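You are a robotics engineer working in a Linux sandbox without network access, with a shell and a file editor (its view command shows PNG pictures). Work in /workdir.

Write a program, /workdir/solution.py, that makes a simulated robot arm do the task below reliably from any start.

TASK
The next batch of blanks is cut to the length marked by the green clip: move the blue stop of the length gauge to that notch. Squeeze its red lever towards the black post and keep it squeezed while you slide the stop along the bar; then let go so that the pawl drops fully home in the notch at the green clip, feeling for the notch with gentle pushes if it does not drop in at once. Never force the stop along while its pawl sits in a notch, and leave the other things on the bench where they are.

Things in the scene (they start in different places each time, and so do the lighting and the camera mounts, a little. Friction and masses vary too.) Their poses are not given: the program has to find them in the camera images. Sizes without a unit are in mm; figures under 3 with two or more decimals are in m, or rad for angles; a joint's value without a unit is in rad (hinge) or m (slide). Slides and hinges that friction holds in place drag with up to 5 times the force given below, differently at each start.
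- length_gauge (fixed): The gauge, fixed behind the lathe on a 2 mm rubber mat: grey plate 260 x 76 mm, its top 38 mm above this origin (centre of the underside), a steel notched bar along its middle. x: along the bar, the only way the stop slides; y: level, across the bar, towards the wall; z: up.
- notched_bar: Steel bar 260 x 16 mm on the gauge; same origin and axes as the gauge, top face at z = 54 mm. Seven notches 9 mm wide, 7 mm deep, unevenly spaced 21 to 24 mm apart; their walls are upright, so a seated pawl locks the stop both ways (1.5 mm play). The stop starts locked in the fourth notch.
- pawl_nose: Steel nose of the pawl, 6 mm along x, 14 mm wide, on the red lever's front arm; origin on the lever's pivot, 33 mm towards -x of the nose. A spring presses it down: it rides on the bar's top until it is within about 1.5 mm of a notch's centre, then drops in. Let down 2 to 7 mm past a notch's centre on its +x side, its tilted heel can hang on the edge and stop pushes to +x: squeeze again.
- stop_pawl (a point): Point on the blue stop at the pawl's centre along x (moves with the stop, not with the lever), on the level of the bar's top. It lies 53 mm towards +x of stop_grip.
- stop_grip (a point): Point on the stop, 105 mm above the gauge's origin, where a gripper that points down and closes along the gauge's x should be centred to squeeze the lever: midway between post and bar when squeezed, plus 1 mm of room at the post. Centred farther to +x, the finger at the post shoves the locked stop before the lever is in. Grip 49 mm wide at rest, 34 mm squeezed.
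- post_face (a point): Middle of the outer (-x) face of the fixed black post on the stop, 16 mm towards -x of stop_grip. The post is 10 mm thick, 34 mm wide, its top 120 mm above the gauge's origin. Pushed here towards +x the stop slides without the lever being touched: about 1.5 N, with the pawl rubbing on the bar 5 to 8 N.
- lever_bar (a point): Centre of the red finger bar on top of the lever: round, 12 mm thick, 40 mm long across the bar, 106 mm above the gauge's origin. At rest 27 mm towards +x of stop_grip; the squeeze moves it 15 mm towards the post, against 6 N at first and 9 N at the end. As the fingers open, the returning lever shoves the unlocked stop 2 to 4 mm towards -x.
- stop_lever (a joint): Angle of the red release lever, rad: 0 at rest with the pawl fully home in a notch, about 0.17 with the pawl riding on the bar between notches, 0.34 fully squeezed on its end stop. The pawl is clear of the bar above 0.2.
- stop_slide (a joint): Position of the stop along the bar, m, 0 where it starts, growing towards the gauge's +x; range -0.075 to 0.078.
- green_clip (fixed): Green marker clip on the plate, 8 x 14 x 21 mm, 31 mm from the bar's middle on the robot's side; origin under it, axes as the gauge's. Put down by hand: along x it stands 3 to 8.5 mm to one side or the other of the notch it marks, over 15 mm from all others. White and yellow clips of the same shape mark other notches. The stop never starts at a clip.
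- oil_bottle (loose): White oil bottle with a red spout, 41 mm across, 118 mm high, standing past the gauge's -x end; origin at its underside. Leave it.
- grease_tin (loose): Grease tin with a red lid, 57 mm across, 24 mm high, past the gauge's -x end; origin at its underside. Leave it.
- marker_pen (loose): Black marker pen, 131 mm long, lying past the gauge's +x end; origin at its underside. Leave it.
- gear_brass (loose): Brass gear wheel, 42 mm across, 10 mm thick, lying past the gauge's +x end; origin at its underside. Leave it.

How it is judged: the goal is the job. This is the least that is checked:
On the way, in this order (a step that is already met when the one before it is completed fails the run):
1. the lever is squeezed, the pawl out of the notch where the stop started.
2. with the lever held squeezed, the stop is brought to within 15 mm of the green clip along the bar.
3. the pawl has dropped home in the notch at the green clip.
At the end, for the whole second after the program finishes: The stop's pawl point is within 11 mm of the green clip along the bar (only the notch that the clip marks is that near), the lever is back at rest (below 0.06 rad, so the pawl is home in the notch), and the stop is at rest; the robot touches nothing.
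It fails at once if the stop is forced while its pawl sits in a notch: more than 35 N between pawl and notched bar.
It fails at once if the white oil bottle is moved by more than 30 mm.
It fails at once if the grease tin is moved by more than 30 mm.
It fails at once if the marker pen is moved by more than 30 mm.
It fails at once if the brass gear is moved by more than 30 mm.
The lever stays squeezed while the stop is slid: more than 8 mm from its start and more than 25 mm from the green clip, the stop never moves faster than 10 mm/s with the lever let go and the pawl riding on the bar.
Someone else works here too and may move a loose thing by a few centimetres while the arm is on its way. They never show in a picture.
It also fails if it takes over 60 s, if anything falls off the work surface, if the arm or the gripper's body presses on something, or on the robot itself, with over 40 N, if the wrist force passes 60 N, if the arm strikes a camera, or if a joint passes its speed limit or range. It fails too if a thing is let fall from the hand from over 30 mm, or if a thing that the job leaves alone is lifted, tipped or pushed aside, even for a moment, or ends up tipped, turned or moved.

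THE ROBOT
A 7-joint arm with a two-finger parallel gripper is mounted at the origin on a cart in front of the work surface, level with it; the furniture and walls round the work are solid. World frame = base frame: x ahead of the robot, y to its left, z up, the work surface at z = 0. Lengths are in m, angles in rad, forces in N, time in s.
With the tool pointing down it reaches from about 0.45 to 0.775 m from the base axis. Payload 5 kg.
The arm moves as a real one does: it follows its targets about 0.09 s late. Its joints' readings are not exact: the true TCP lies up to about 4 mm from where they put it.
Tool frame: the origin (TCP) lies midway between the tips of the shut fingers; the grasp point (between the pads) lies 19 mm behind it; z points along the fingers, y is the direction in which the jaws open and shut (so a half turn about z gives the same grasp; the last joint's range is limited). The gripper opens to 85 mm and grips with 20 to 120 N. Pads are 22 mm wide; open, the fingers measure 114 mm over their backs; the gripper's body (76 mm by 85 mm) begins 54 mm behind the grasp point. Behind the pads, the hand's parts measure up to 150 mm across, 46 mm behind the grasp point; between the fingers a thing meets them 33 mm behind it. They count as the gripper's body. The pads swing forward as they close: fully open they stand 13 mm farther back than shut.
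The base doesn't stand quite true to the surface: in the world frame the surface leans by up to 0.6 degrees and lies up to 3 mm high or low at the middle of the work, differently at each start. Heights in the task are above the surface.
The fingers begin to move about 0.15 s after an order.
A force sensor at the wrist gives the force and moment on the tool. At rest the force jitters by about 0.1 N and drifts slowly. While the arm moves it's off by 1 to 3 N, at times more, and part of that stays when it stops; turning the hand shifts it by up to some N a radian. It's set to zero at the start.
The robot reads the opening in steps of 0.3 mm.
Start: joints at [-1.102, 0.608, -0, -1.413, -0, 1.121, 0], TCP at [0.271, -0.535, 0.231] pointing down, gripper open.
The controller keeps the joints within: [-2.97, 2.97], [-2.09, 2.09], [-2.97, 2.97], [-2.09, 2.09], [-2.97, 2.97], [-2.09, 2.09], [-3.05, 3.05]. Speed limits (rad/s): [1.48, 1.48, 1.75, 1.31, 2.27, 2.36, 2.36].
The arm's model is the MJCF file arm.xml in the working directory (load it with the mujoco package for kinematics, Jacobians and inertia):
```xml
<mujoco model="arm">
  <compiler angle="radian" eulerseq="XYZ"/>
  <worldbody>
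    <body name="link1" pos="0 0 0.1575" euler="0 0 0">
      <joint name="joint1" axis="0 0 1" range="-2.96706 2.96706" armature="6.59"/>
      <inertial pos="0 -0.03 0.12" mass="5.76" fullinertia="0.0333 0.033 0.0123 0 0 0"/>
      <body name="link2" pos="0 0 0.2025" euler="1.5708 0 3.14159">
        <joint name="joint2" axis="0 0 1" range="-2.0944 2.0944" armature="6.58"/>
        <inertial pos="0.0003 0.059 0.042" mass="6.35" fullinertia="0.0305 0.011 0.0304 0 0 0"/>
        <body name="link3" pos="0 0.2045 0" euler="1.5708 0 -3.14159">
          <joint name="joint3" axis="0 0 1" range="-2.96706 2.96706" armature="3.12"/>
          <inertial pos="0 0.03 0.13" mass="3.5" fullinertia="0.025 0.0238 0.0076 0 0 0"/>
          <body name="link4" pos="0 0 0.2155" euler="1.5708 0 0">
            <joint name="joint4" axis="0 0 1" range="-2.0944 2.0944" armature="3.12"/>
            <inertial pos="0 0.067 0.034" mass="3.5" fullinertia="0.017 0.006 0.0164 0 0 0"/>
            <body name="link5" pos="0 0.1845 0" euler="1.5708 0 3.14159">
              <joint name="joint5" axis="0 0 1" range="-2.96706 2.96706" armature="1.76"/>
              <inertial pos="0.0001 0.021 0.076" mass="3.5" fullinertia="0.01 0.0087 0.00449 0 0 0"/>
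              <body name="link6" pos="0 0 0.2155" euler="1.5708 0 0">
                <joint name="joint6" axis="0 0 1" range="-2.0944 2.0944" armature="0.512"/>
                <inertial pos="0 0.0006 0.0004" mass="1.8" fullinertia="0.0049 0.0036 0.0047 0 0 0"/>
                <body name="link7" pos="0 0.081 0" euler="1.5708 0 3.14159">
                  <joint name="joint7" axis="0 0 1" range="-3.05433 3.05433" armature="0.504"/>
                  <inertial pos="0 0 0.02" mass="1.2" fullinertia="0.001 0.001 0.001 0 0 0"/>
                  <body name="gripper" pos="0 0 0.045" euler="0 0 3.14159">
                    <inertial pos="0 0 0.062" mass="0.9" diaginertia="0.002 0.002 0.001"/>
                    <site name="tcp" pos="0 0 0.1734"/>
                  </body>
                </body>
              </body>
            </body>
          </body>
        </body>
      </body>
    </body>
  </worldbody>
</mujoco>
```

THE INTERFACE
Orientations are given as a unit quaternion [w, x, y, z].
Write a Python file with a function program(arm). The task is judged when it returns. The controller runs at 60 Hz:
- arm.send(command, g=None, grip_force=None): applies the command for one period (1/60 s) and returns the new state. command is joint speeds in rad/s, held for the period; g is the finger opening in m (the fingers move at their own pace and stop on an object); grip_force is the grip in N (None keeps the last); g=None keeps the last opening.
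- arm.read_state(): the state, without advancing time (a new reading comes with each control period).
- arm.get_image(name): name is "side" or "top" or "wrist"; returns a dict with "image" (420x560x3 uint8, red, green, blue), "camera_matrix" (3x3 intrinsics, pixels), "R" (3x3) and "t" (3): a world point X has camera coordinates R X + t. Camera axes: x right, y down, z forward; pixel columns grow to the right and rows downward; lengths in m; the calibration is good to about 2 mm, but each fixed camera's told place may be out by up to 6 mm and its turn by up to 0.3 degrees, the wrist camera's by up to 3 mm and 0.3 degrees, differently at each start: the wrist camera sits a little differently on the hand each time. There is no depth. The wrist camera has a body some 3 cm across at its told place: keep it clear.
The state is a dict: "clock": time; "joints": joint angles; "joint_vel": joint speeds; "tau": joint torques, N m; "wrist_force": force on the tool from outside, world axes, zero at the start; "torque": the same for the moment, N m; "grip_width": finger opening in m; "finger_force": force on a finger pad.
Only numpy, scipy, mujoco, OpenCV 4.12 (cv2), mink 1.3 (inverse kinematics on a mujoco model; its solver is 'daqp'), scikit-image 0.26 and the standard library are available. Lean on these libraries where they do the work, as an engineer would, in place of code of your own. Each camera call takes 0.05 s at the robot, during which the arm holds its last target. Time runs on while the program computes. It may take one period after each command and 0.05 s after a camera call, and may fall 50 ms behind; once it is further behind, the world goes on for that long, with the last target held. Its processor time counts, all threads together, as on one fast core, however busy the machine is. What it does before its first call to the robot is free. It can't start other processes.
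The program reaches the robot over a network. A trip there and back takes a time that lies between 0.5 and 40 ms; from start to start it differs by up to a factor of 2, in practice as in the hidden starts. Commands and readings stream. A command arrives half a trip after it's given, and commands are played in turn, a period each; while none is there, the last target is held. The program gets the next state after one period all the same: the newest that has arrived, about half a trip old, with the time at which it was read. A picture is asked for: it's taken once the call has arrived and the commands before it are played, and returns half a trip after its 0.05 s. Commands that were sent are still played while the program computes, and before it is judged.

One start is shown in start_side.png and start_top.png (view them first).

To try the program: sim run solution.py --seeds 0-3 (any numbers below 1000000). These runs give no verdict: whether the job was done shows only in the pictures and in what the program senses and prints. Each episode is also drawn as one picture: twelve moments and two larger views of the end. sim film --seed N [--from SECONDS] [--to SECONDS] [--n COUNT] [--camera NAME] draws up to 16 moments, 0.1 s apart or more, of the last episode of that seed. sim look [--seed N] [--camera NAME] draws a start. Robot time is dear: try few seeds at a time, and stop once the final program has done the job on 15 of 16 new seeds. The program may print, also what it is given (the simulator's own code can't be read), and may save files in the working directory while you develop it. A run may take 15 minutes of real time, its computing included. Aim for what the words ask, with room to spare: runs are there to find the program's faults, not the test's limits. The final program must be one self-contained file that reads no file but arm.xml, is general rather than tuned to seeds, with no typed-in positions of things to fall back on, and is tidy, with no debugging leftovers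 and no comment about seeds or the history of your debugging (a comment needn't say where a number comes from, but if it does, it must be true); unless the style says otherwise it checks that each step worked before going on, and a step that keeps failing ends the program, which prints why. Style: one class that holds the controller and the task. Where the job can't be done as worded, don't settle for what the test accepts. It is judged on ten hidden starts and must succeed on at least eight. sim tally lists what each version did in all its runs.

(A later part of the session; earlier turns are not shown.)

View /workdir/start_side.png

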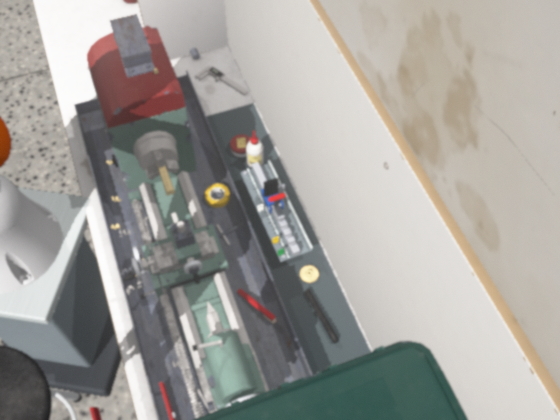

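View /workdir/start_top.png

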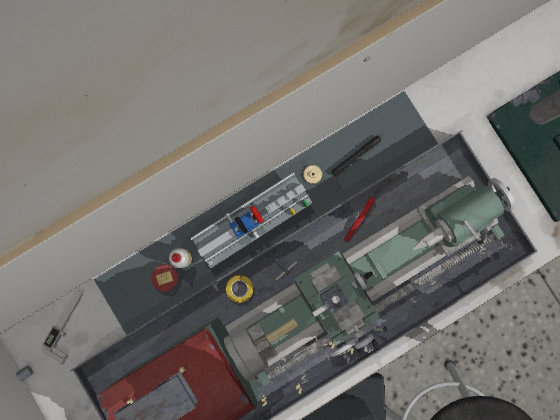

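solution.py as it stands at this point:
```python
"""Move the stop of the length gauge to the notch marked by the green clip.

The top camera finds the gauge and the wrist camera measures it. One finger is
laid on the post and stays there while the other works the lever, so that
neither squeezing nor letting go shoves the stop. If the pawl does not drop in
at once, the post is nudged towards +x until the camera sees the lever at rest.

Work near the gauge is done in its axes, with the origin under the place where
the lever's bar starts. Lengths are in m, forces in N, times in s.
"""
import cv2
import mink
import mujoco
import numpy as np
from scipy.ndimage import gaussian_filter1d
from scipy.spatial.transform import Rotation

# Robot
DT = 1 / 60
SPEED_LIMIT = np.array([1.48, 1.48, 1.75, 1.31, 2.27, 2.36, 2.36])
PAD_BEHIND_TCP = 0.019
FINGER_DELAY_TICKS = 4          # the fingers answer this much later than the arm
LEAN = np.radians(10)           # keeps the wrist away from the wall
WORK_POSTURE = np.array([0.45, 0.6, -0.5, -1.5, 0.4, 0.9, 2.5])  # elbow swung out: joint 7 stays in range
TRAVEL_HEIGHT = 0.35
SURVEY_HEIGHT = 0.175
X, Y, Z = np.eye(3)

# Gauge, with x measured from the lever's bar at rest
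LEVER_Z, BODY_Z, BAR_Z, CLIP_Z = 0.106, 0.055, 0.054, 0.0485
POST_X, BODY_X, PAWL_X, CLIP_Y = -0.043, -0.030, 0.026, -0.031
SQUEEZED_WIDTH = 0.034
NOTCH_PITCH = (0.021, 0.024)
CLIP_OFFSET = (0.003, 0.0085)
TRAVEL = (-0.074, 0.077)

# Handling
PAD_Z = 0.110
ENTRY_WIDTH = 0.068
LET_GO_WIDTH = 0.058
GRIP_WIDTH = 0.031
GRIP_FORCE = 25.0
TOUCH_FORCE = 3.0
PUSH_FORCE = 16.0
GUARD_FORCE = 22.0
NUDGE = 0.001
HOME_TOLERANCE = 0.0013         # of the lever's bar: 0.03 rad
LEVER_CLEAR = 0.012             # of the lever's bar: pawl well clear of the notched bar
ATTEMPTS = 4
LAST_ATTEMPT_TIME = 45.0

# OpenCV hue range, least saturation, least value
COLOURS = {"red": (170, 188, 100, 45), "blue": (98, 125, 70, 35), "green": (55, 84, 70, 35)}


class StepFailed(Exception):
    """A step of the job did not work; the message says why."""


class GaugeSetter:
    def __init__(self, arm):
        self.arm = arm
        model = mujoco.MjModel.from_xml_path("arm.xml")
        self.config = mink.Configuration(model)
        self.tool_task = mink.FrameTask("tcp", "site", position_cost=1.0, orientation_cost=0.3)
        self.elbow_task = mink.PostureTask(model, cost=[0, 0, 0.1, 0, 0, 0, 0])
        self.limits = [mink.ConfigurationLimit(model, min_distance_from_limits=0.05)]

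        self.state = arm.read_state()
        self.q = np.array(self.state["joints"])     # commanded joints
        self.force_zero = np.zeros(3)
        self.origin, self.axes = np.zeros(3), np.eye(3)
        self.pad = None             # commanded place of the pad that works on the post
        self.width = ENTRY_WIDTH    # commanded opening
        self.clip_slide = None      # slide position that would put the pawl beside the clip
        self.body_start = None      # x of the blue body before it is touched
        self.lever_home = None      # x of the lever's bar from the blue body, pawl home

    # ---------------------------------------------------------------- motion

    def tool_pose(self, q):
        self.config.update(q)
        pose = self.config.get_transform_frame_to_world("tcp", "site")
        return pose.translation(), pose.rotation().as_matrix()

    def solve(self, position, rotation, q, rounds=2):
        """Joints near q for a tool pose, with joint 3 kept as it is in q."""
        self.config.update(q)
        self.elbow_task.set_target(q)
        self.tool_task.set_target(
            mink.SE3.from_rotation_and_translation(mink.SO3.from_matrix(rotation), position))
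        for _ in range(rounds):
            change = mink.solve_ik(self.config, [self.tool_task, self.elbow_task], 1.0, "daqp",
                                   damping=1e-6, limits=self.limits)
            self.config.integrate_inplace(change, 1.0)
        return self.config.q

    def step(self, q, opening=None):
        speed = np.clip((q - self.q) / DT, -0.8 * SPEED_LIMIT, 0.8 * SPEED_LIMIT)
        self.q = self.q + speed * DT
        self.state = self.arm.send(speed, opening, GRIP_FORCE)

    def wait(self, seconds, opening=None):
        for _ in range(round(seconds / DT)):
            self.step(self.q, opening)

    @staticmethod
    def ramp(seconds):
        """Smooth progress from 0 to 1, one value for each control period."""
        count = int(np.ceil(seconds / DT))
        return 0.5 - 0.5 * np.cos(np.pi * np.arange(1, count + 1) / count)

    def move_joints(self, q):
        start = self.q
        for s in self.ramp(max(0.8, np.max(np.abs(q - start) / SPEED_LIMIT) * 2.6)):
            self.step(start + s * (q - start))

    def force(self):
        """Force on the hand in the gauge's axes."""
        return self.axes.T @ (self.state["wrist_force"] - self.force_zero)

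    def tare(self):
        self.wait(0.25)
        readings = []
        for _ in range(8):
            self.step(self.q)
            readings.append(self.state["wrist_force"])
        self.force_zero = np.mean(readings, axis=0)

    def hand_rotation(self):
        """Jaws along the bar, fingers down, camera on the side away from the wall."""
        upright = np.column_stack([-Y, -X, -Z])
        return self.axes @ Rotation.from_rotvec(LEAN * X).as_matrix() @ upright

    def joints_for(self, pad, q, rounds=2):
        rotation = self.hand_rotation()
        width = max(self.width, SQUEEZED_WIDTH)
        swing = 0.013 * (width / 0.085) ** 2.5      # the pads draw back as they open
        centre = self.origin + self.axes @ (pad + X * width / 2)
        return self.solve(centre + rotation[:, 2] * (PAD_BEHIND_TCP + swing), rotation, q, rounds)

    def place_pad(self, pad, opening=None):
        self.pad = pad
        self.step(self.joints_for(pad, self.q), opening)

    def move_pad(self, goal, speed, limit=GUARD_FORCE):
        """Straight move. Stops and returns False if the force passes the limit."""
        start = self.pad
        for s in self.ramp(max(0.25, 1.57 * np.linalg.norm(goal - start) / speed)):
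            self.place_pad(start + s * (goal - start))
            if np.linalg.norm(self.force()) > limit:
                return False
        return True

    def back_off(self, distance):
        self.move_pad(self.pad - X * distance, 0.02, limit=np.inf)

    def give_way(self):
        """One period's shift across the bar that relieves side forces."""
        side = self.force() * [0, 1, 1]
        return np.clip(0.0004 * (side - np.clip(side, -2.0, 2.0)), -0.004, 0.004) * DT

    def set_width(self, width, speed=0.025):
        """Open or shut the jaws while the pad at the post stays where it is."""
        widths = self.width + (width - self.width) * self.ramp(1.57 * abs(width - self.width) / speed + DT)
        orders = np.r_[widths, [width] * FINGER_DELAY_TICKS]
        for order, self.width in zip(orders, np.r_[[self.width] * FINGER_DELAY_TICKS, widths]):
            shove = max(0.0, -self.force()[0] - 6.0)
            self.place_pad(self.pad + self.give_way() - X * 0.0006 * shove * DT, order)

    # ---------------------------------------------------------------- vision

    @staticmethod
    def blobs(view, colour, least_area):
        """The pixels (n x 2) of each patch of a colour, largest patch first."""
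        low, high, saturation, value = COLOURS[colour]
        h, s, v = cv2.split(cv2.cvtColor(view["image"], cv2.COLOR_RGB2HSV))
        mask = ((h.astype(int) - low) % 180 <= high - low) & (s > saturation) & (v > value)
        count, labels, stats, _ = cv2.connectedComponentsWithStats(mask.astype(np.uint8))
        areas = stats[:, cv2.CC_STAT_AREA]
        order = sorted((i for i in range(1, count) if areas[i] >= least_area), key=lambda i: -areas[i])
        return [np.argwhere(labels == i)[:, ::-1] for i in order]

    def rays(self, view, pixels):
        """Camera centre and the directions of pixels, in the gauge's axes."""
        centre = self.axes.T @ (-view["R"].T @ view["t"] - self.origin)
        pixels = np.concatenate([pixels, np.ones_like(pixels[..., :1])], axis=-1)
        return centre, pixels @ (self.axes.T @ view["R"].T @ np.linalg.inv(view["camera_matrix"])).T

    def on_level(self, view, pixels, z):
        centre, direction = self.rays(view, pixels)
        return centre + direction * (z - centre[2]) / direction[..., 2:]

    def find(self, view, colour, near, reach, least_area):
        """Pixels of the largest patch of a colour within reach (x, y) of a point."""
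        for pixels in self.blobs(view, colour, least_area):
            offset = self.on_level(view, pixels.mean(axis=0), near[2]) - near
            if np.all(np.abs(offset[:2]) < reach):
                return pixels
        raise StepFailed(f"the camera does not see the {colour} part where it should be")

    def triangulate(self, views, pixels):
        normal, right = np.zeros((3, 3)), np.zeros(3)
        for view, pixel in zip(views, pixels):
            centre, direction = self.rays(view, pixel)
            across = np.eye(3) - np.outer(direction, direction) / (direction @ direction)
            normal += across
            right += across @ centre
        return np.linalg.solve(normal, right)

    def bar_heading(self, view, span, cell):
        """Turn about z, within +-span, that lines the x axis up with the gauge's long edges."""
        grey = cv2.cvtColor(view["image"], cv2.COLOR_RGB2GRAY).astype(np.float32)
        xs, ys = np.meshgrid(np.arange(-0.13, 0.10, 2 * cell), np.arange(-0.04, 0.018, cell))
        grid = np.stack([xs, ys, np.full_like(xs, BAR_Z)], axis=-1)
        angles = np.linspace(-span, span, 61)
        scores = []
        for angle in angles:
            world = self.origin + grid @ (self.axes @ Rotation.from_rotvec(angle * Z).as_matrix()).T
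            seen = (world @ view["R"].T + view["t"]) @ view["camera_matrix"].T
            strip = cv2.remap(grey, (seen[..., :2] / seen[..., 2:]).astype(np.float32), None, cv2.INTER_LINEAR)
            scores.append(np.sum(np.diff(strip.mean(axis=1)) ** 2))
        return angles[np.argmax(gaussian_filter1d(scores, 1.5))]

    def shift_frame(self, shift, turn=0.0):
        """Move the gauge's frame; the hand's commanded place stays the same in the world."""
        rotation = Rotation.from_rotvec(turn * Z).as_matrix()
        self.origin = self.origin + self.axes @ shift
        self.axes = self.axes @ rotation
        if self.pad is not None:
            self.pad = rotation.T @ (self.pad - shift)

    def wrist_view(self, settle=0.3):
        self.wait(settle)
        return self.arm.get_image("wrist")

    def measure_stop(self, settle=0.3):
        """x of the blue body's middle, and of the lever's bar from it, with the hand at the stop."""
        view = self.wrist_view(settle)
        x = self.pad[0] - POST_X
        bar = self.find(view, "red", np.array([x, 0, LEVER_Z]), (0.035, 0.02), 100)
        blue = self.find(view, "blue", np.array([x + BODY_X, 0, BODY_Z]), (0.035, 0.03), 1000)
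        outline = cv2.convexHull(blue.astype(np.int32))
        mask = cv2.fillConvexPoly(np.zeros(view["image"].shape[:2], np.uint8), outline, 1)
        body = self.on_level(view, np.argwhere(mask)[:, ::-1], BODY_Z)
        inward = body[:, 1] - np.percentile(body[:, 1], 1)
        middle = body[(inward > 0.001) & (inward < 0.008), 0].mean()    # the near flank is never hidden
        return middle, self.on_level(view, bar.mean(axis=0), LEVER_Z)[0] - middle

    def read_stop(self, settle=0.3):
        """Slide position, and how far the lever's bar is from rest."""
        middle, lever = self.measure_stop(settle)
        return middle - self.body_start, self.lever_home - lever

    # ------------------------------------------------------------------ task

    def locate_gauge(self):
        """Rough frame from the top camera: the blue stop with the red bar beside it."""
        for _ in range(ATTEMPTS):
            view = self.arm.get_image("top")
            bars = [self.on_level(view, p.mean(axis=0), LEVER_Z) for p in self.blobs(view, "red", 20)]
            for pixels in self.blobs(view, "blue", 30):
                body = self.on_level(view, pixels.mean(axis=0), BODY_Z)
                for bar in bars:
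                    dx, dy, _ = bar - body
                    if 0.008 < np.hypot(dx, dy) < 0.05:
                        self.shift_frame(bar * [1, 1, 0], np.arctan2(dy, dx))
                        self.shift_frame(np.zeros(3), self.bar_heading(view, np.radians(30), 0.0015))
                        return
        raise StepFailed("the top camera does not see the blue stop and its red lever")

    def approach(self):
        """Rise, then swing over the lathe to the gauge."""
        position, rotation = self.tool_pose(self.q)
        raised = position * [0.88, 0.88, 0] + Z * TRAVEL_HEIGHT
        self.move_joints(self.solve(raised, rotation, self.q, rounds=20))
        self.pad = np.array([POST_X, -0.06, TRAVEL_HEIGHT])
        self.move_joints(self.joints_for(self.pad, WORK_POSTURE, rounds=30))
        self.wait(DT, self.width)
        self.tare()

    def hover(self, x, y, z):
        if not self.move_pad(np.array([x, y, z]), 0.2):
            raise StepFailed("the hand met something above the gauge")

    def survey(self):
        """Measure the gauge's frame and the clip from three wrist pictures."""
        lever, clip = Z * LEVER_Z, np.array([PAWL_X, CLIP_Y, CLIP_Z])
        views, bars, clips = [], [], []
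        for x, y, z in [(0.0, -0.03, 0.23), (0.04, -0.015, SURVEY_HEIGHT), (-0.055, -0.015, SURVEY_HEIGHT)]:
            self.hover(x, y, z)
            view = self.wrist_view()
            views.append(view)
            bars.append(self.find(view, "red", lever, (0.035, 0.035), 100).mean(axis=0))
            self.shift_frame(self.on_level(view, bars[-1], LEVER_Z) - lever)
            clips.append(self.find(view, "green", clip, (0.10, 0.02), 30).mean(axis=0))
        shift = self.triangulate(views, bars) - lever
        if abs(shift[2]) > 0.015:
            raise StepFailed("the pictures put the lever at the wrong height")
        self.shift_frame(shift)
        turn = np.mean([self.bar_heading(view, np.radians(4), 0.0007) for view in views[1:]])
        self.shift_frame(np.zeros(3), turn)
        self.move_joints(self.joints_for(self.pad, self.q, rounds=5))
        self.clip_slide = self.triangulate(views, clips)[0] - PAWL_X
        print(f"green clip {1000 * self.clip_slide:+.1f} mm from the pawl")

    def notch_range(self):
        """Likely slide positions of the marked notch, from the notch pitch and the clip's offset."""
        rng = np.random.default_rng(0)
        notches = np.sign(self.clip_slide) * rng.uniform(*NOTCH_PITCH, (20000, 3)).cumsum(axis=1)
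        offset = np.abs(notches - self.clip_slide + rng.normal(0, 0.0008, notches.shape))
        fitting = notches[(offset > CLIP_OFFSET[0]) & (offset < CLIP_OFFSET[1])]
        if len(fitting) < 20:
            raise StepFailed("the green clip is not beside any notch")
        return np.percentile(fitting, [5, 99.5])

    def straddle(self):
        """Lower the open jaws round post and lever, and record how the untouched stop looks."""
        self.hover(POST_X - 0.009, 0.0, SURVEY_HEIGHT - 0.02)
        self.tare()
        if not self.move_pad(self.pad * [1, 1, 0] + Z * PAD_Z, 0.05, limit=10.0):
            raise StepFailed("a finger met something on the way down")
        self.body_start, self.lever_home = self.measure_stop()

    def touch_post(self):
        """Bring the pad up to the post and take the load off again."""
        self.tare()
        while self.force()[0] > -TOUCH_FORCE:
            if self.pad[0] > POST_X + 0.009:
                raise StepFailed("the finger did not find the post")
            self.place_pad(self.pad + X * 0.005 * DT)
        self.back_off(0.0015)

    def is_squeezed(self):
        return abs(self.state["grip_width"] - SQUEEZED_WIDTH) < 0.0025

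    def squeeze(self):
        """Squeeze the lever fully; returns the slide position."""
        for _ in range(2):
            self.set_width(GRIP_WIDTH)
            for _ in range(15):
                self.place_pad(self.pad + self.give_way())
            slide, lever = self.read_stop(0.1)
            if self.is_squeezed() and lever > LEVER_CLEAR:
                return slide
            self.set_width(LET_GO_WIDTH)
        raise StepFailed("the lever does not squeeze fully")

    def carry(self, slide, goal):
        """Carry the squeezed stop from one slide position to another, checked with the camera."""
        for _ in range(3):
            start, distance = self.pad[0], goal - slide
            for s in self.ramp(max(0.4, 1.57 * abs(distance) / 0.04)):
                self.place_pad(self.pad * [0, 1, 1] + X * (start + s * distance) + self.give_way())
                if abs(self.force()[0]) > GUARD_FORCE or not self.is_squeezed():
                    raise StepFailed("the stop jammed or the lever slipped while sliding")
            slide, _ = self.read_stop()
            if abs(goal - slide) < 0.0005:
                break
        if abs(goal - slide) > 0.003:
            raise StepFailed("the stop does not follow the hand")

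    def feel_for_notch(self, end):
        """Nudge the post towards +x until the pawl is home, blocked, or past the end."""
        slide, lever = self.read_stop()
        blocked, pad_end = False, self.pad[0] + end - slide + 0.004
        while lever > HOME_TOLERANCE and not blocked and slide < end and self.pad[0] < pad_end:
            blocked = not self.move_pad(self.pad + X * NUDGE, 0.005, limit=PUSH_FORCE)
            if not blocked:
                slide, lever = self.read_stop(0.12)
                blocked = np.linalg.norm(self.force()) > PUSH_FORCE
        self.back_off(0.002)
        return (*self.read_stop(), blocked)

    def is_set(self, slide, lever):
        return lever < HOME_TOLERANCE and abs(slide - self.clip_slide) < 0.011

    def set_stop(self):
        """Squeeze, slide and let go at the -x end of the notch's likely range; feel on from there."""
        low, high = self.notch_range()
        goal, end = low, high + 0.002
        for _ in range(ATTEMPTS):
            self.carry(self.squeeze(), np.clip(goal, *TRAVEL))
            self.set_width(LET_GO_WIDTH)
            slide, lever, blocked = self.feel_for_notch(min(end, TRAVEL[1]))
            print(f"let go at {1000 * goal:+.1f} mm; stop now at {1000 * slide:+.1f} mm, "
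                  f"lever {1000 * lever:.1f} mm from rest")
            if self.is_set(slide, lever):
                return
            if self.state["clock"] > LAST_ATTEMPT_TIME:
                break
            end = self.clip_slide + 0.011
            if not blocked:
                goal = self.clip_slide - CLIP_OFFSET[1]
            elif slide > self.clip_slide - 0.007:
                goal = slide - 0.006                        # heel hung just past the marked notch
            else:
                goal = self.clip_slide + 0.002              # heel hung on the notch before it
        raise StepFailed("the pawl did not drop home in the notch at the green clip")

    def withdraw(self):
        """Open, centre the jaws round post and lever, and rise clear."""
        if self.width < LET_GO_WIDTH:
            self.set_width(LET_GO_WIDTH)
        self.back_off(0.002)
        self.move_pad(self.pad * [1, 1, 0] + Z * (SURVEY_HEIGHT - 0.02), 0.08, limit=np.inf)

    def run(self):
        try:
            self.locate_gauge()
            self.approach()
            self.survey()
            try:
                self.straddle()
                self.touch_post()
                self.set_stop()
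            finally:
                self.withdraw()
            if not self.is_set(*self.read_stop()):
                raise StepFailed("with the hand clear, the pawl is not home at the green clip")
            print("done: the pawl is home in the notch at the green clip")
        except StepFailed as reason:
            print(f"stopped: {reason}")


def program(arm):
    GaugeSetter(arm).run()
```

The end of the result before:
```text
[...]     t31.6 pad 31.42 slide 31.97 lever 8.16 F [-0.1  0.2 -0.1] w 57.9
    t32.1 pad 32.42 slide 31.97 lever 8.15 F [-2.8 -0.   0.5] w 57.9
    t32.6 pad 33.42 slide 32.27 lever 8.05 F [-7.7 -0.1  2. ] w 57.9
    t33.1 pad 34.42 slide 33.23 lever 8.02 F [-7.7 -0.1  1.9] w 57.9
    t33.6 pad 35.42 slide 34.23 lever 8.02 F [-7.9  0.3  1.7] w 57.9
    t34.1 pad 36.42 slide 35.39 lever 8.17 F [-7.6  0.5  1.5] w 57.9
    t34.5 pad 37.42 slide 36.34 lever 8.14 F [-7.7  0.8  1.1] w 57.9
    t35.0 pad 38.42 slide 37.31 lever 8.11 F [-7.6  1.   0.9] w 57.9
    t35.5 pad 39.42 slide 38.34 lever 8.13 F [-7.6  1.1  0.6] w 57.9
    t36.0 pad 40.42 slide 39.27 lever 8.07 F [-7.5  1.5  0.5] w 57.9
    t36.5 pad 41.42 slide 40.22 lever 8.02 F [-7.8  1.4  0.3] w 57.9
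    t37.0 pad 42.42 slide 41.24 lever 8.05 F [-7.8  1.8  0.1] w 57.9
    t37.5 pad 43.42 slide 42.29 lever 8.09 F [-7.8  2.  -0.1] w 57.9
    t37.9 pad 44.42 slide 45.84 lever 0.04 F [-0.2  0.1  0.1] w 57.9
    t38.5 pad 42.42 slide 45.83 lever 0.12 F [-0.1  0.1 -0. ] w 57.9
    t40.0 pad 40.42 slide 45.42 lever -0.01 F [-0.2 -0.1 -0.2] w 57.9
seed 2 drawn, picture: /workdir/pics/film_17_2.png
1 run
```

```bash
cd /workdir; sed -i 's/^LAST_ATTEMPT_TIME = 45.0/LAST_ATTEMPT_TIME = 39.0        # a further attempt still ends within the minute/' solution.py
sed -i "s/st\['finger_force'\],st\['joints'\]/st['finger_force'],st['tau'],st['joints']/" dbg.txt; cat solution.py dbg.txt > dev.py; sim run dev.py --seeds 33 | grep -v -e shift -e tri
cat > tq.py <<'E'
import pickle,glob,os,numpy as np,mujoco
from scipy.signal import savgol_filter as sg
np.set_printoptions(precision=1,suppress=True,linewidth=150)
f=max(glob.glob('data/r_*'),key=os.path.getmtime);l=pickle.load(open(f,'rb'))['log'];m=mujoco.MjModel.from_xml_path('arm.xml');d=mujoco.MjData(m)
r=[]
for x in l:
    d.qpos[:]=x[-7:];mujoco.mj_forward(m,d);r.append(x[-14:-7]-d.qfrc_bias)
r=np.array(r)
for t in np.arange(0,l[-1,0],1.): k=(l[:,0]>=t)&(l[:,0]<t+1);print(t,r[k].mean(0),np.linalg.norm(l[k,4:7],axis=1).max().round(1))
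print(f,abs(l[:,-7:]).max(0))
E
python tq.py
```

```text
seed 33: ran (25.44 s)
  peaks (forces smoothed over 0.04 s; joint_speed as a share of its limit): {'wrist_N': 8.04, 'joint_speed': 0.6}
  printed:
    green clip -49.7 mm from the pawl
    let go at -46.5 mm; stop now at -43.5 mm, lever 0.0 mm from rest
    done: the pawl is home in the notch at the green clip
    data/r_1123_-496.pkl
    t15.9 pad -1.25 slide -0.48 lever 15.15 F [ 0.2 -0.6  1.1] w 32.9
    t18.1 pad -47.27 slide -45.91 lever 15.20 F [ 5.7 -2.1  1.5] w 32.9
    t18.9 pad -47.86 slide -46.50 lever 15.20 F [ 5.7 -2.   1.4] w 32.9
    t21.0 pad -47.86 slide -46.57 lever 8.07 F [ 0.  -0.3 -0. ] w 57.9
    t21.5 pad -46.86 slide -46.59 lever 8.10 F [-2.6 -0.2  0.6] w 57.9
    t22.0 pad -45.86 slide -43.47 lever -0.05 F [-0.1 -0.3  0.1] w 57.9
    t22.6 pad -47.86 slide -43.45 lever 0.03 F [-0.  -0.2  0. ] w 57.9
    t24.0 pad -49.86 slide -43.73 lever -0.04 F [ 0.1 -0.2 -0.1] w 57.9
seed 33 drawn, picture: /workdir/pics/film_18_33.png
1 run
0.0 [ 0.8  0.8  0.2 -0.   0.  -0.1  0. ] 2.7
1.0 [ 3.8  0.3  0.7 -0.1  0.2 -0.   0.3] 1.8
2.0 [-2.7 -0.4  0.4 -0.1 -0.1  0.1 -0.3] 2.6
3.0 [-4.7 -0.  -0.1 -0.  -0.3  0.  -0.5] 1.5
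4.0 [-0.2  1.5  0.1 -0.   0.1 -0.  -0. ] 1.9
5.0 [-0.1 -0.  -0.   0.3 -0.1  0.   0. ] 2.2
6.0 [ 2.5 -1.8  0.4 -0.4 -0.2  0.   0.1] 1.9
7.0 [-2.1  1.  -0.3  0.6  0.  -0.  -0.1] 1.7
8.0 [-0.   0.3  0.1  0.1 -0.  -0.  -0. ] 2.4
9.0 [-0.   0.7  0.1  0.1  0.1 -0.  -0. ] 1.0
10.0 [-0.  -0.3 -0.   0.2 -0.1 -0.   0. ] 0.7
11.0 [-0.1  0.3  0.   0.2 -0.  -0.   0. ] 0.5
12.0 [-0.2  0.4 -0.2  0.1 -0.1 -0.1  0. ] 5.3
13.0 [-0.1  0.3 -0.1  0.1 -0.1 -0.1  0. ] 4.8
14.0 [ 1.2  1.3  1.6 -0.1  0.4  0.3  0. ] 7.1
15.0 [ 0.5  1.6  1.1 -0.2  0.4  0.1  0.1] 6.3
16.0 [3.4 0.2 3.3 0.3 1.1 0.7 0.2] 7.4
17.0 [2.9 0.7 3.8 0.8 1.3 0.6 0.2] 7.4
18.0 [3.3 0.4 3.7 0.5 1.2 0.7 0.2] 6.4
19.0 [ 2.3 -0.   2.5  0.5  0.8  0.6  0.1] 6.3
20.0 [ 0.1  0.2  0.1  0.1 -0.  -0.   0. ] 0.5
21.0 [-1.4  0.7 -1.2 -0.  -0.3 -0.4  0. ] 8.4
22.0 [-0.1  0.   0.   0.2 -0.1 -0.   0. ] 0.8
23.0 [-0.   0.7  0.   0.1  0.1 -0.  -0. ] 1.1
24.0 [-0.   0.3  0.   0.1 -0.  -0.  -0. ] 0.4
data/r_1123_-496.pkl [1.1 0.9 0.5 1.6 0.7 1.3 2.5]
```

```bash
cd /workdir; sed -n '/# ------------------------------------------------------------------ task/,$p' solution.py; sim run solution.py --seeds 1000-1007
```

```text
    # ------------------------------------------------------------------ task

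    def locate_gauge(self):
        """Rough frame from the top camera: the blue stop with the red bar beside it."""
        for _ in range(ATTEMPTS):
            view = self.arm.get_image("top")
            bars = [self.on_level(view, p.mean(axis=0), LEVER_Z) for p in self.blobs(view, "red", 20)]
            for pixels in self.blobs(view, "blue", 30):
                body = self.on_level(view, pixels.mean(axis=0), BODY_Z)
                for bar in bars:
                    dx, dy, _ = bar - body
                    if 0.008 < np.hypot(dx, dy) < 0.05:
                        self.shift_frame(bar * [1, 1, 0], np.arctan2(dy, dx))
                        self.shift_frame(np.zeros(3), self.bar_heading(view, np.radians(30), 0.0015))
                        return
        raise StepFailed("the top camera does not see the blue stop and its red lever")

    def approach(self):
        """Rise, then swing over the lathe to the gauge."""
        position, rotation = self.tool_pose(self.q)
        raised = position * [0.88, 0.88, 0] + Z * TRAVEL_HEIGHT
        self.move_joints(self.solve(raised, rotation, self.q, rounds=20))
        self.pad = np.array([POST_X, -0.06, TRAVEL_HEIGHT])
        self.move_joints(self.joints_for(self.pad, WORK_POSTURE, rounds=30))
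        self.wait(DT, self.width)
        self.tare()

    def hover(self, x, y, z):
        if not self.move_pad(np.array([x, y, z]), 0.2):
            raise StepFailed("the hand met something above the gauge")

    def survey(self):
        """Measure the gauge's frame and the clip from three wrist pictures."""
        lever, clip = Z * LEVER_Z, np.array([PAWL_X, CLIP_Y, CLIP_Z])
        views, bars, clips = [], [], []
        for x, y, z in [(0.0, -0.03, 0.23), (0.04, -0.015, SURVEY_HEIGHT), (-0.055, -0.015, SURVEY_HEIGHT)]:
            self.hover(x, y, z)
            view = self.wrist_view()
            views.append(view)
            bars.append(self.find(view, "red", lever, (0.035, 0.035), 100).mean(axis=0))
            self.shift_frame(self.on_level(view, bars[-1], LEVER_Z) - lever)
            clips.append(self.find(view, "green", clip, (0.10, 0.02), 30).mean(axis=0))
        shift = self.triangulate(views, bars) - lever
        if abs(shift[2]) > 0.015:
            raise StepFailed("the pictures put the lever at the wrong height")
        self.shift_frame(shift)
        turn = np.mean([self.bar_heading(view, np.radians(4), 0.0007) for view in views[1:]])
        self.shift_frame(np.zeros(3), turn)
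        self.move_joints(self.joints_for(self.pad, self.q, rounds=5))
        self.clip_slide = self.triangulate(views, clips)[0] - PAWL_X
        print(f"green clip {1000 * self.clip_slide:+.1f} mm from the pawl")

    def notch_range(self):
        """Likely slide positions of the marked notch, from the notch pitch and the clip's offset."""
        rng = np.random.default_rng(0)
        notches = np.sign(self.clip_slide) * rng.uniform(*NOTCH_PITCH, (20000, 3)).cumsum(axis=1)
        offset = np.abs(notches - self.clip_slide + rng.normal(0, 0.0008, notches.shape))
        fitting = notches[(offset > CLIP_OFFSET[0]) & (offset < CLIP_OFFSET[1])]
        if len(fitting) < 20:
            raise StepFailed("the green clip is not beside any notch")
        return np.percentile(fitting, [5, 99.5])

    def straddle(self):
        """Lower the open jaws round post and lever, and record how the untouched stop looks."""
        self.hover(POST_X - 0.009, 0.0, SURVEY_HEIGHT - 0.02)
        self.tare()
        if not self.move_pad(self.pad * [1, 1, 0] + Z * PAD_Z, 0.05, limit=10.0):
            raise StepFailed("a finger met something on the way down")
        self.body_start, self.lever_home = self.measure_stop()

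    def touch_post(self):
        """Bring the pad up to the post and take the load off again."""
        self.tare()
        while self.force()[0] > -TOUCH_FORCE:
            if self.pad[0] > POST_X + 0.009:
                raise StepFailed("the finger did not find the post")
            self.place_pad(self.pad + X * 0.005 * DT)
        self.back_off(0.0015)

    def is_squeezed(self):
        return abs(self.state["grip_width"] - SQUEEZED_WIDTH) < 0.0025

    def squeeze(self):
        """Squeeze the lever fully; returns the slide position."""
        for _ in range(2):
            self.set_width(GRIP_WIDTH)
            for _ in range(15):
                self.place_pad(self.pad + self.give_way())
            slide, lever = self.read_stop(0.1)
            if self.is_squeezed() and lever > LEVER_CLEAR:
                return slide
            self.set_width(LET_GO_WIDTH)
        raise StepFailed("the lever does not squeeze fully")

    def carry(self, slide, goal):
        """Carry the squeezed stop from one slide position to another, checked with the camera."""
        for _ in range(3):
            start, distance = self.pad[0], goal - slide
            for s in self.ramp(max(0.4, 1.57 * abs(distance) / 0.04)):
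                self.place_pad(self.pad * [0, 1, 1] + X * (start + s * distance) + self.give_way())
                if abs(self.force()[0]) > GUARD_FORCE or not self.is_squeezed():
                    raise StepFailed("the stop jammed or the lever slipped while sliding")
            slide, _ = self.read_stop()
            if abs(goal - slide) < 0.0005:
                break
        if abs(goal - slide) > 0.003:
            raise StepFailed("the stop does not follow the hand")

    def feel_for_notch(self, end):
        """Nudge the post towards +x until the pawl is home, blocked, or past the end."""
        slide, lever = self.read_stop()
        blocked, pad_end = False, self.pad[0] + end - slide + 0.004
        while lever > HOME_TOLERANCE and not blocked and slide < end and self.pad[0] < pad_end:
            blocked = not self.move_pad(self.pad + X * NUDGE, 0.005, limit=PUSH_FORCE)
            if not blocked:
                slide, lever = self.read_stop(0.12)
                blocked = np.linalg.norm(self.force()) > PUSH_FORCE
        self.back_off(0.002)
        return (*self.read_stop(), blocked)

    def is_set(self, slide, lever):
        return lever < HOME_TOLERANCE and abs(slide - self.clip_slide) < 0.011

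    def set_stop(self):
        """Squeeze, slide and let go at the -x end of the notch's likely range; feel on from there."""
        low, high = self.notch_range()
        goal, end = low, high + 0.002
        for _ in range(ATTEMPTS):
            self.carry(self.squeeze(), np.clip(goal, *TRAVEL))
            self.set_width(LET_GO_WIDTH)
            slide, lever, blocked = self.feel_for_notch(min(end, TRAVEL[1]))
            print(f"let go at {1000 * goal:+.1f} mm; stop now at {1000 * slide:+.1f} mm, "
                  f"lever {1000 * lever:.1f} mm from rest")
            if self.is_set(slide, lever):
                return
            if self.state["clock"] > LAST_ATTEMPT_TIME:
                break
            end = self.clip_slide + 0.011
            if not blocked:
                goal = self.clip_slide - CLIP_OFFSET[1]
            elif slide > self.clip_slide - 0.007:
                goal = slide - 0.006                        # heel hung just past the marked notch
            else:
                goal = self.clip_slide + 0.002              # heel hung on the notch before it
        raise StepFailed("the pawl did not drop home in the notch at the green clip")

    def withdraw(self):
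        """Open, centre the jaws round post and lever, and rise clear."""
        if self.width < LET_GO_WIDTH:
            self.set_width(LET_GO_WIDTH)
        self.back_off(0.002)
        self.move_pad(self.pad * [1, 1, 0] + Z * (SURVEY_HEIGHT - 0.02), 0.08, limit=np.inf)

    def run(self):
        try:
            self.locate_gauge()
            self.approach()
            self.survey()
            try:
                self.straddle()
                self.touch_post()
                self.set_stop()
            finally:
                self.withdraw()
            if not self.is_set(*self.read_stop()):
                raise StepFailed("with the hand clear, the pawl is not home at the green clip")
            print("done: the pawl is home in the notch at the green clip")
        except StepFailed as reason:
            print(f"stopped: {reason}")


def program(arm):
    GaugeSetter(arm).run()
seed 1000: ran (25.21 s)
  peaks (forces smoothed over 0.04 s; joint_speed as a share of its limit): {'wrist_N': 8.91, 'joint_speed': 0.6}
  printed:
    green clip +73.7 mm from the pawl
    let go at +65.6 mm; stop now at +65.4 mm, lever -0.2 mm from rest
    done: the pawl is home in the notch at the green clip
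seed 1001: ran (25.04 s)
  peaks (forces smoothed over 0.04 s; joint_speed as a share of its limit): {'wrist_N': 6.13, 'joint_speed': 0.6}
  printed:
    green clip +73.2 mm from the pawl
    let go at +65.4 mm; stop now at +65.4 mm, lever 0.1 mm from rest
    done: the pawl is home in the notch at the green clip
seed 1002: ran (24.59 s)
  peaks (forces smoothed over 0.04 s; joint_speed as a share of its limit): {'wrist_N': 7.38, 'joint_speed': 0.6}
  printed:
    green clip +72.9 mm from the pawl
    let go at +65.3 mm; stop now at +65.4 mm, lever -0.1 mm from rest
    done: the pawl is home in the notch at the green clip
seed 1003: ran (24.39 s)
  peaks (forces smoothed over 0.04 s; joint_speed as a share of its limit): {'wrist_N': 7.28, 'joint_speed': 0.6}
  printed:
    green clip -47.3 mm from the pawl
    let go at -45.1 mm; stop now at -44.4 mm, lever 0.1 mm from rest
    done: the pawl is home in the notch at the green clip
seed 1004: ran (24.49 s)
  peaks (forces smoothed over 0.04 s; joint_speed as a share of its limit): {'wrist_N': 7.21, 'joint_speed': 0.6}
  printed:
    green clip +73.9 mm from the pawl
    let go at +65.7 mm; stop now at +65.5 mm, lever 0.0 mm from rest
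    done: the pawl is home in the notch at the green clip
seed 1005: ran (24.37 s)
  peaks (forces smoothed over 0.04 s; joint_speed as a share of its limit): {'wrist_N': 6.82, 'joint_speed': 0.6}
  printed:
    green clip +41.5 mm from the pawl
    let go at +44.1 mm; stop now at +44.5 mm, lever 0.1 mm from rest
    done: the pawl is home in the notch at the green clip
seed 1006: ran (24.06 s)
  peaks (forces smoothed over 0.04 s; joint_speed as a share of its limit): {'wrist_N': 8.31, 'joint_speed': 0.6}
  printed:
    green clip +39.7 mm from the pawl
    let go at +43.3 mm; stop now at +44.5 mm, lever 0.1 mm from rest
    done: the pawl is home in the notch at the green clip
seed 1007: ran (24.24 s)
  peaks (forces smoothed over 0.04 s; joint_speed as a share of its limit): {'wrist_N': 7.1, 'joint_speed': 0.6}
  printed:
    green clip -48.7 mm from the pawl
    let go at -46.0 mm; stop now at -44.4 mm, lever 0.2 mm from rest
    done: the pawl is home in the notch at the green clip
seed 1000 drawn, picture: /workdir/pics/film_26_1000.png
seed 1001 drawn, picture: /workdir/pics/film_26_1001.png
seed 1002 drawn, picture: /workdir/pics/film_26_1002.png
seed 1003 drawn, picture: /workdir/pics/film_26_1003.png
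seed 1004 drawn, picture: /workdir/pics/film_26_1004.png
seed 1005 drawn, picture: /workdir/pics/film_26_1005.png
seed 1006 drawn, picture: /workdir/pics/film_26_1006.png
seed 1007 drawn, picture: /workdir/pics/film_26_1007.png
8 run
```

```bash
cd /workdir; sim run solution.py --seeds 1008-1015; sim tally
python - <<'E'
import cv2,glob,numpy as np
fs=sorted(glob.glob('pics/film_*_10??.png'),key=lambda f:f[-8:])
T=[cv2.putText(cv2.imread(f)[760:1000,40:560].copy(),f[-8:-4],(5,20),0,.7,(0,255,255),2) for f in fs]
cv2.imwrite('t.png',np.vstack([np.hstack(T[i:i+4]) for i in range(0,16,4)]))
E
```

View /workdir/t.png

View /workdir/pics/film_26_1003.png

```text
seed 1008: ran (25.17 s)
  peaks (forces smoothed over 0.04 s; joint_speed as a share of its limit): {'wrist_N': 6.83, 'joint_speed': 0.6}
  printed:
    green clip -49.3 mm from the pawl
    let go at -46.3 mm; stop now at -42.9 mm, lever 0.0 mm from rest
    done: the pawl is home in the notch at the green clip
seed 1009: ran (25.04 s)
  peaks (forces smoothed over 0.04 s; joint_speed as a share of its limit): {'wrist_N': 6.83, 'joint_speed': 0.6}
  printed:
    green clip -50.2 mm from the pawl
    let go at -46.8 mm; stop now at -42.8 mm, lever -0.0 mm from rest
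    done: the pawl is home in the notch at the green clip
seed 1010: ran (23.97 s)
  peaks (forces smoothed over 0.04 s; joint_speed as a share of its limit): {'wrist_N': 6.35, 'joint_speed': 0.6}
  printed:
    green clip +39.9 mm from the pawl
    let go at +43.3 mm; stop now at +44.5 mm, lever 0.0 mm from rest
    done: the pawl is home in the notch at the green clip
seed 1011: ran (25.24 s)
  peaks (forces smoothed over 0.04 s; joint_speed as a share of its limit): {'wrist_N': 10.01, 'joint_speed': 0.6}
  printed:
    green clip +73.0 mm from the pawl
    let go at +65.3 mm; stop now at +65.3 mm, lever -0.1 mm from rest
    done: the pawl is home in the notch at the green clip
seed 1012: ran (24.06 s)
  peaks (forces smoothed over 0.04 s; joint_speed as a share of its limit): {'wrist_N': 7.12, 'joint_speed': 0.6}
  printed:
    green clip -46.7 mm from the pawl
    let go at -44.8 mm; stop now at -44.5 mm, lever 0.1 mm from rest
    done: the pawl is home in the notch at the green clip
seed 1013: ran (24.12 s)
  peaks (forces smoothed over 0.04 s; joint_speed as a share of its limit): {'wrist_N': 6.76, 'joint_speed': 0.6}
  printed:
    green clip +74.2 mm from the pawl
    let go at +65.9 mm; stop now at +65.5 mm, lever 0.1 mm from rest
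    done: the pawl is home in the notch at the green clip
seed 1014: ran (24.57 s)
  peaks (forces smoothed over 0.04 s; joint_speed as a share of its limit): {'wrist_N': 7.2, 'joint_speed': 0.6}
  printed:
    green clip +74.4 mm from the pawl
    let go at +65.9 mm; stop now at +65.4 mm, lever -0.1 mm from rest
    done: the pawl is home in the notch at the green clip
seed 1015: ran (25.21 s)
  peaks (forces smoothed over 0.04 s; joint_speed as a share of its limit): {'wrist_N': 7.48, 'joint_speed': 0.6}
  printed:
    green clip +74.0 mm from the pawl
    let go at +65.8 mm; stop now at +65.6 mm, lever -0.0 mm from rest
    done: the pawl is home in the notch at the green clip
seed 1008 drawn, picture: /workdir/pics/film_34_1008.png
seed 1009 drawn, picture: /workdir/pics/film_34_1009.png
seed 1010 drawn, picture: /workdir/pics/film_34_1010.png
seed 1011 drawn, picture: /workdir/pics/film_34_1011.png
seed 1012 drawn, picture: /workdir/pics/film_34_1012.png
seed 1013 drawn, picture: /workdir/pics/film_34_1013.png
seed 1014 drawn, picture: /workdir/pics/film_34_1014.png
seed 1015 drawn, picture: /workdir/pics/film_34_1015.png
8 run
version 1, probe.py: 6 runs, on seeds 0-5; peak wrist force 0 N, highest fall 0 mm, largest shift of a thing to be left alone 0 mm
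version 2, probe.py: 2 runs, on seeds 0-1; peak wrist force 13 N, highest fall 0 mm, largest shift of a thing to be left alone 0 mm
version 3, dev.py: 1 runs, on seeds 0; peak wrist force 14 N, highest fall 0 mm, largest shift of a thing to be left alone 0 mm
version 4, dev.py: 4 runs, on seeds 1-4; peak wrist force 7 N, highest fall 0 mm, largest shift of a thing to be left alone 0 mm
version 5, dev.py: 3 runs, on seeds 20,25,35; peak wrist force 8 N, highest fall 0 mm, largest shift of a thing to be left alone 0 mm
version 6, dev2.py: 1 runs, on seeds 2; peak wrist force 10 N, highest fall 0 mm, largest shift of a thing to be left alone 0 mm
version 7, dev.py: 1 runs, on seeds 33; peak wrist force 8 N, highest fall 0 mm, largest shift of a thing to be left alone 0 mm
version 8, solution.py as it stands: 16 runs, on seeds 1000-1015; peak wrist force 10 N, highest fall 0 mm, largest shift of a thing to be left alone 0 mm
```

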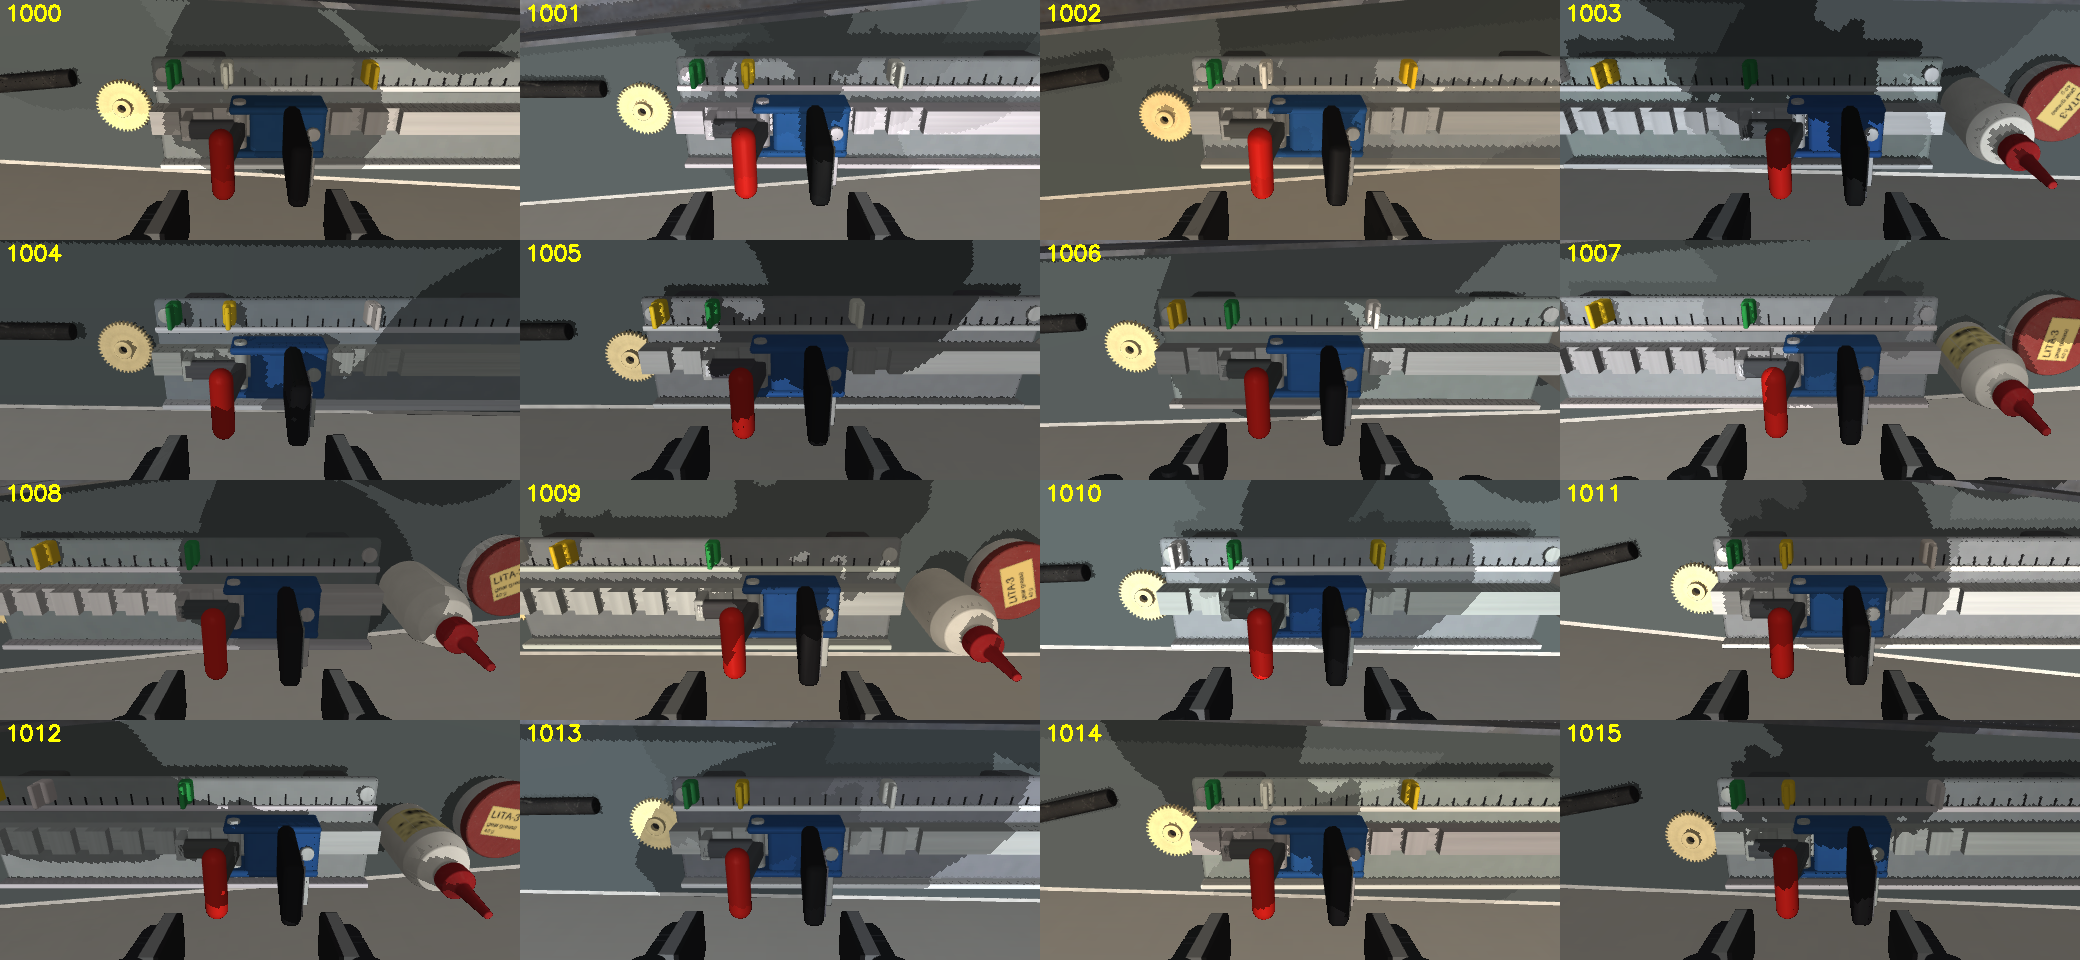

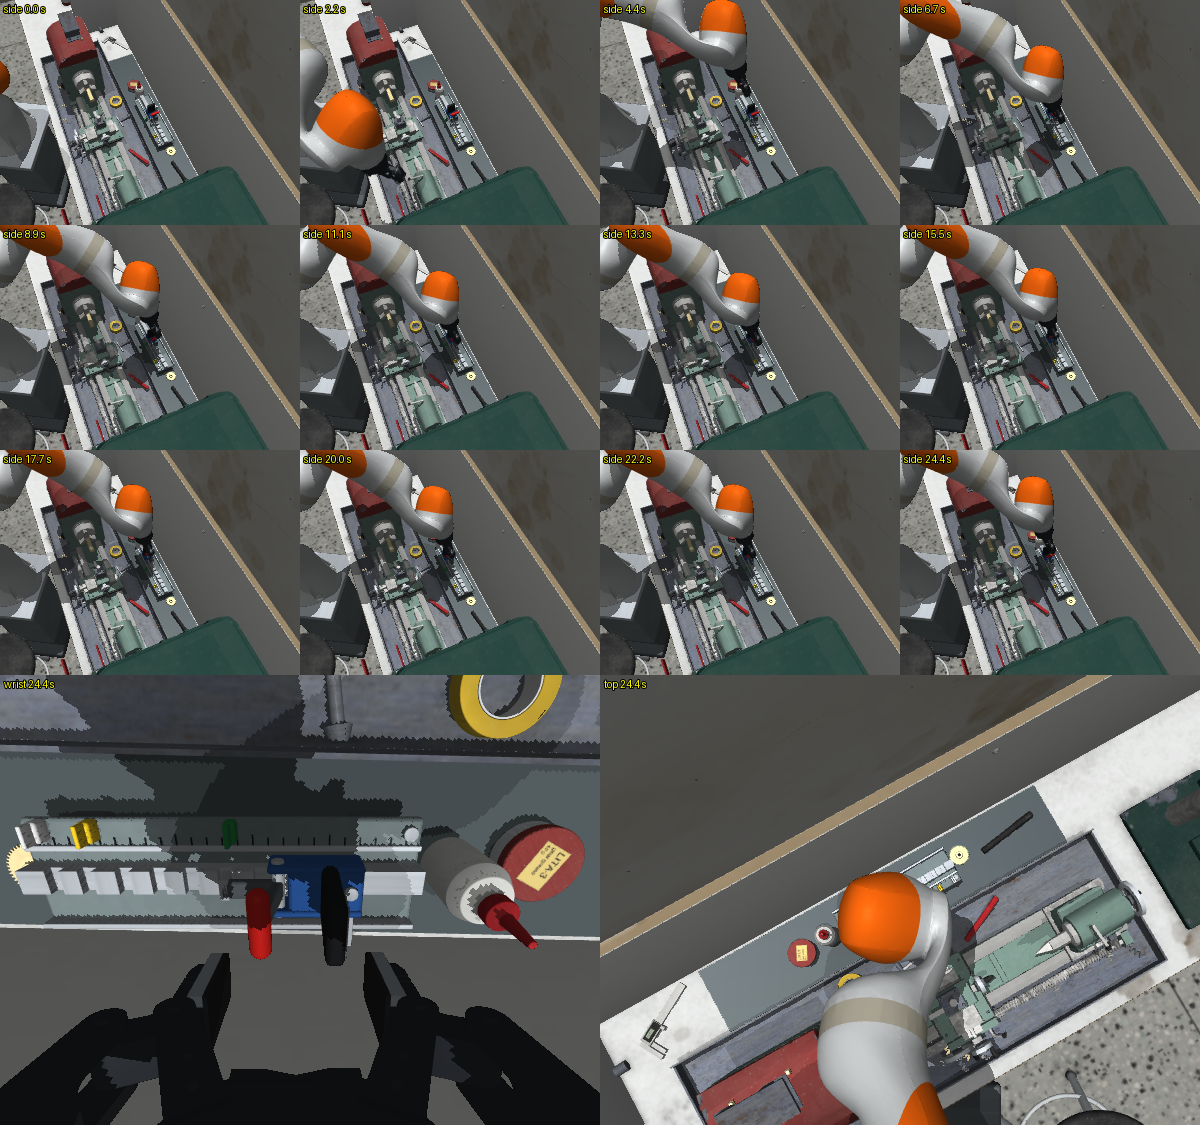

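```bash
cd /workdir; rm -rf base.py p2.txt probe.py dev.py dev2.py dbg.txt cal.py cal2.py m.py st.py tq.py v.py plot.py looks data t.png s.png p.png v.png w0.png w1.png __pycache__; ls; sim tally | tail -1
```

```text
arm.xml
pics
solution.py
start_side.png
start_top.png
version 8, solution.py as it stands: 16 runs, on seeds 1000-1015; peak wrist force 10 N, highest fall 0 mm, largest shift of a thing to be left alone 0 mm
```

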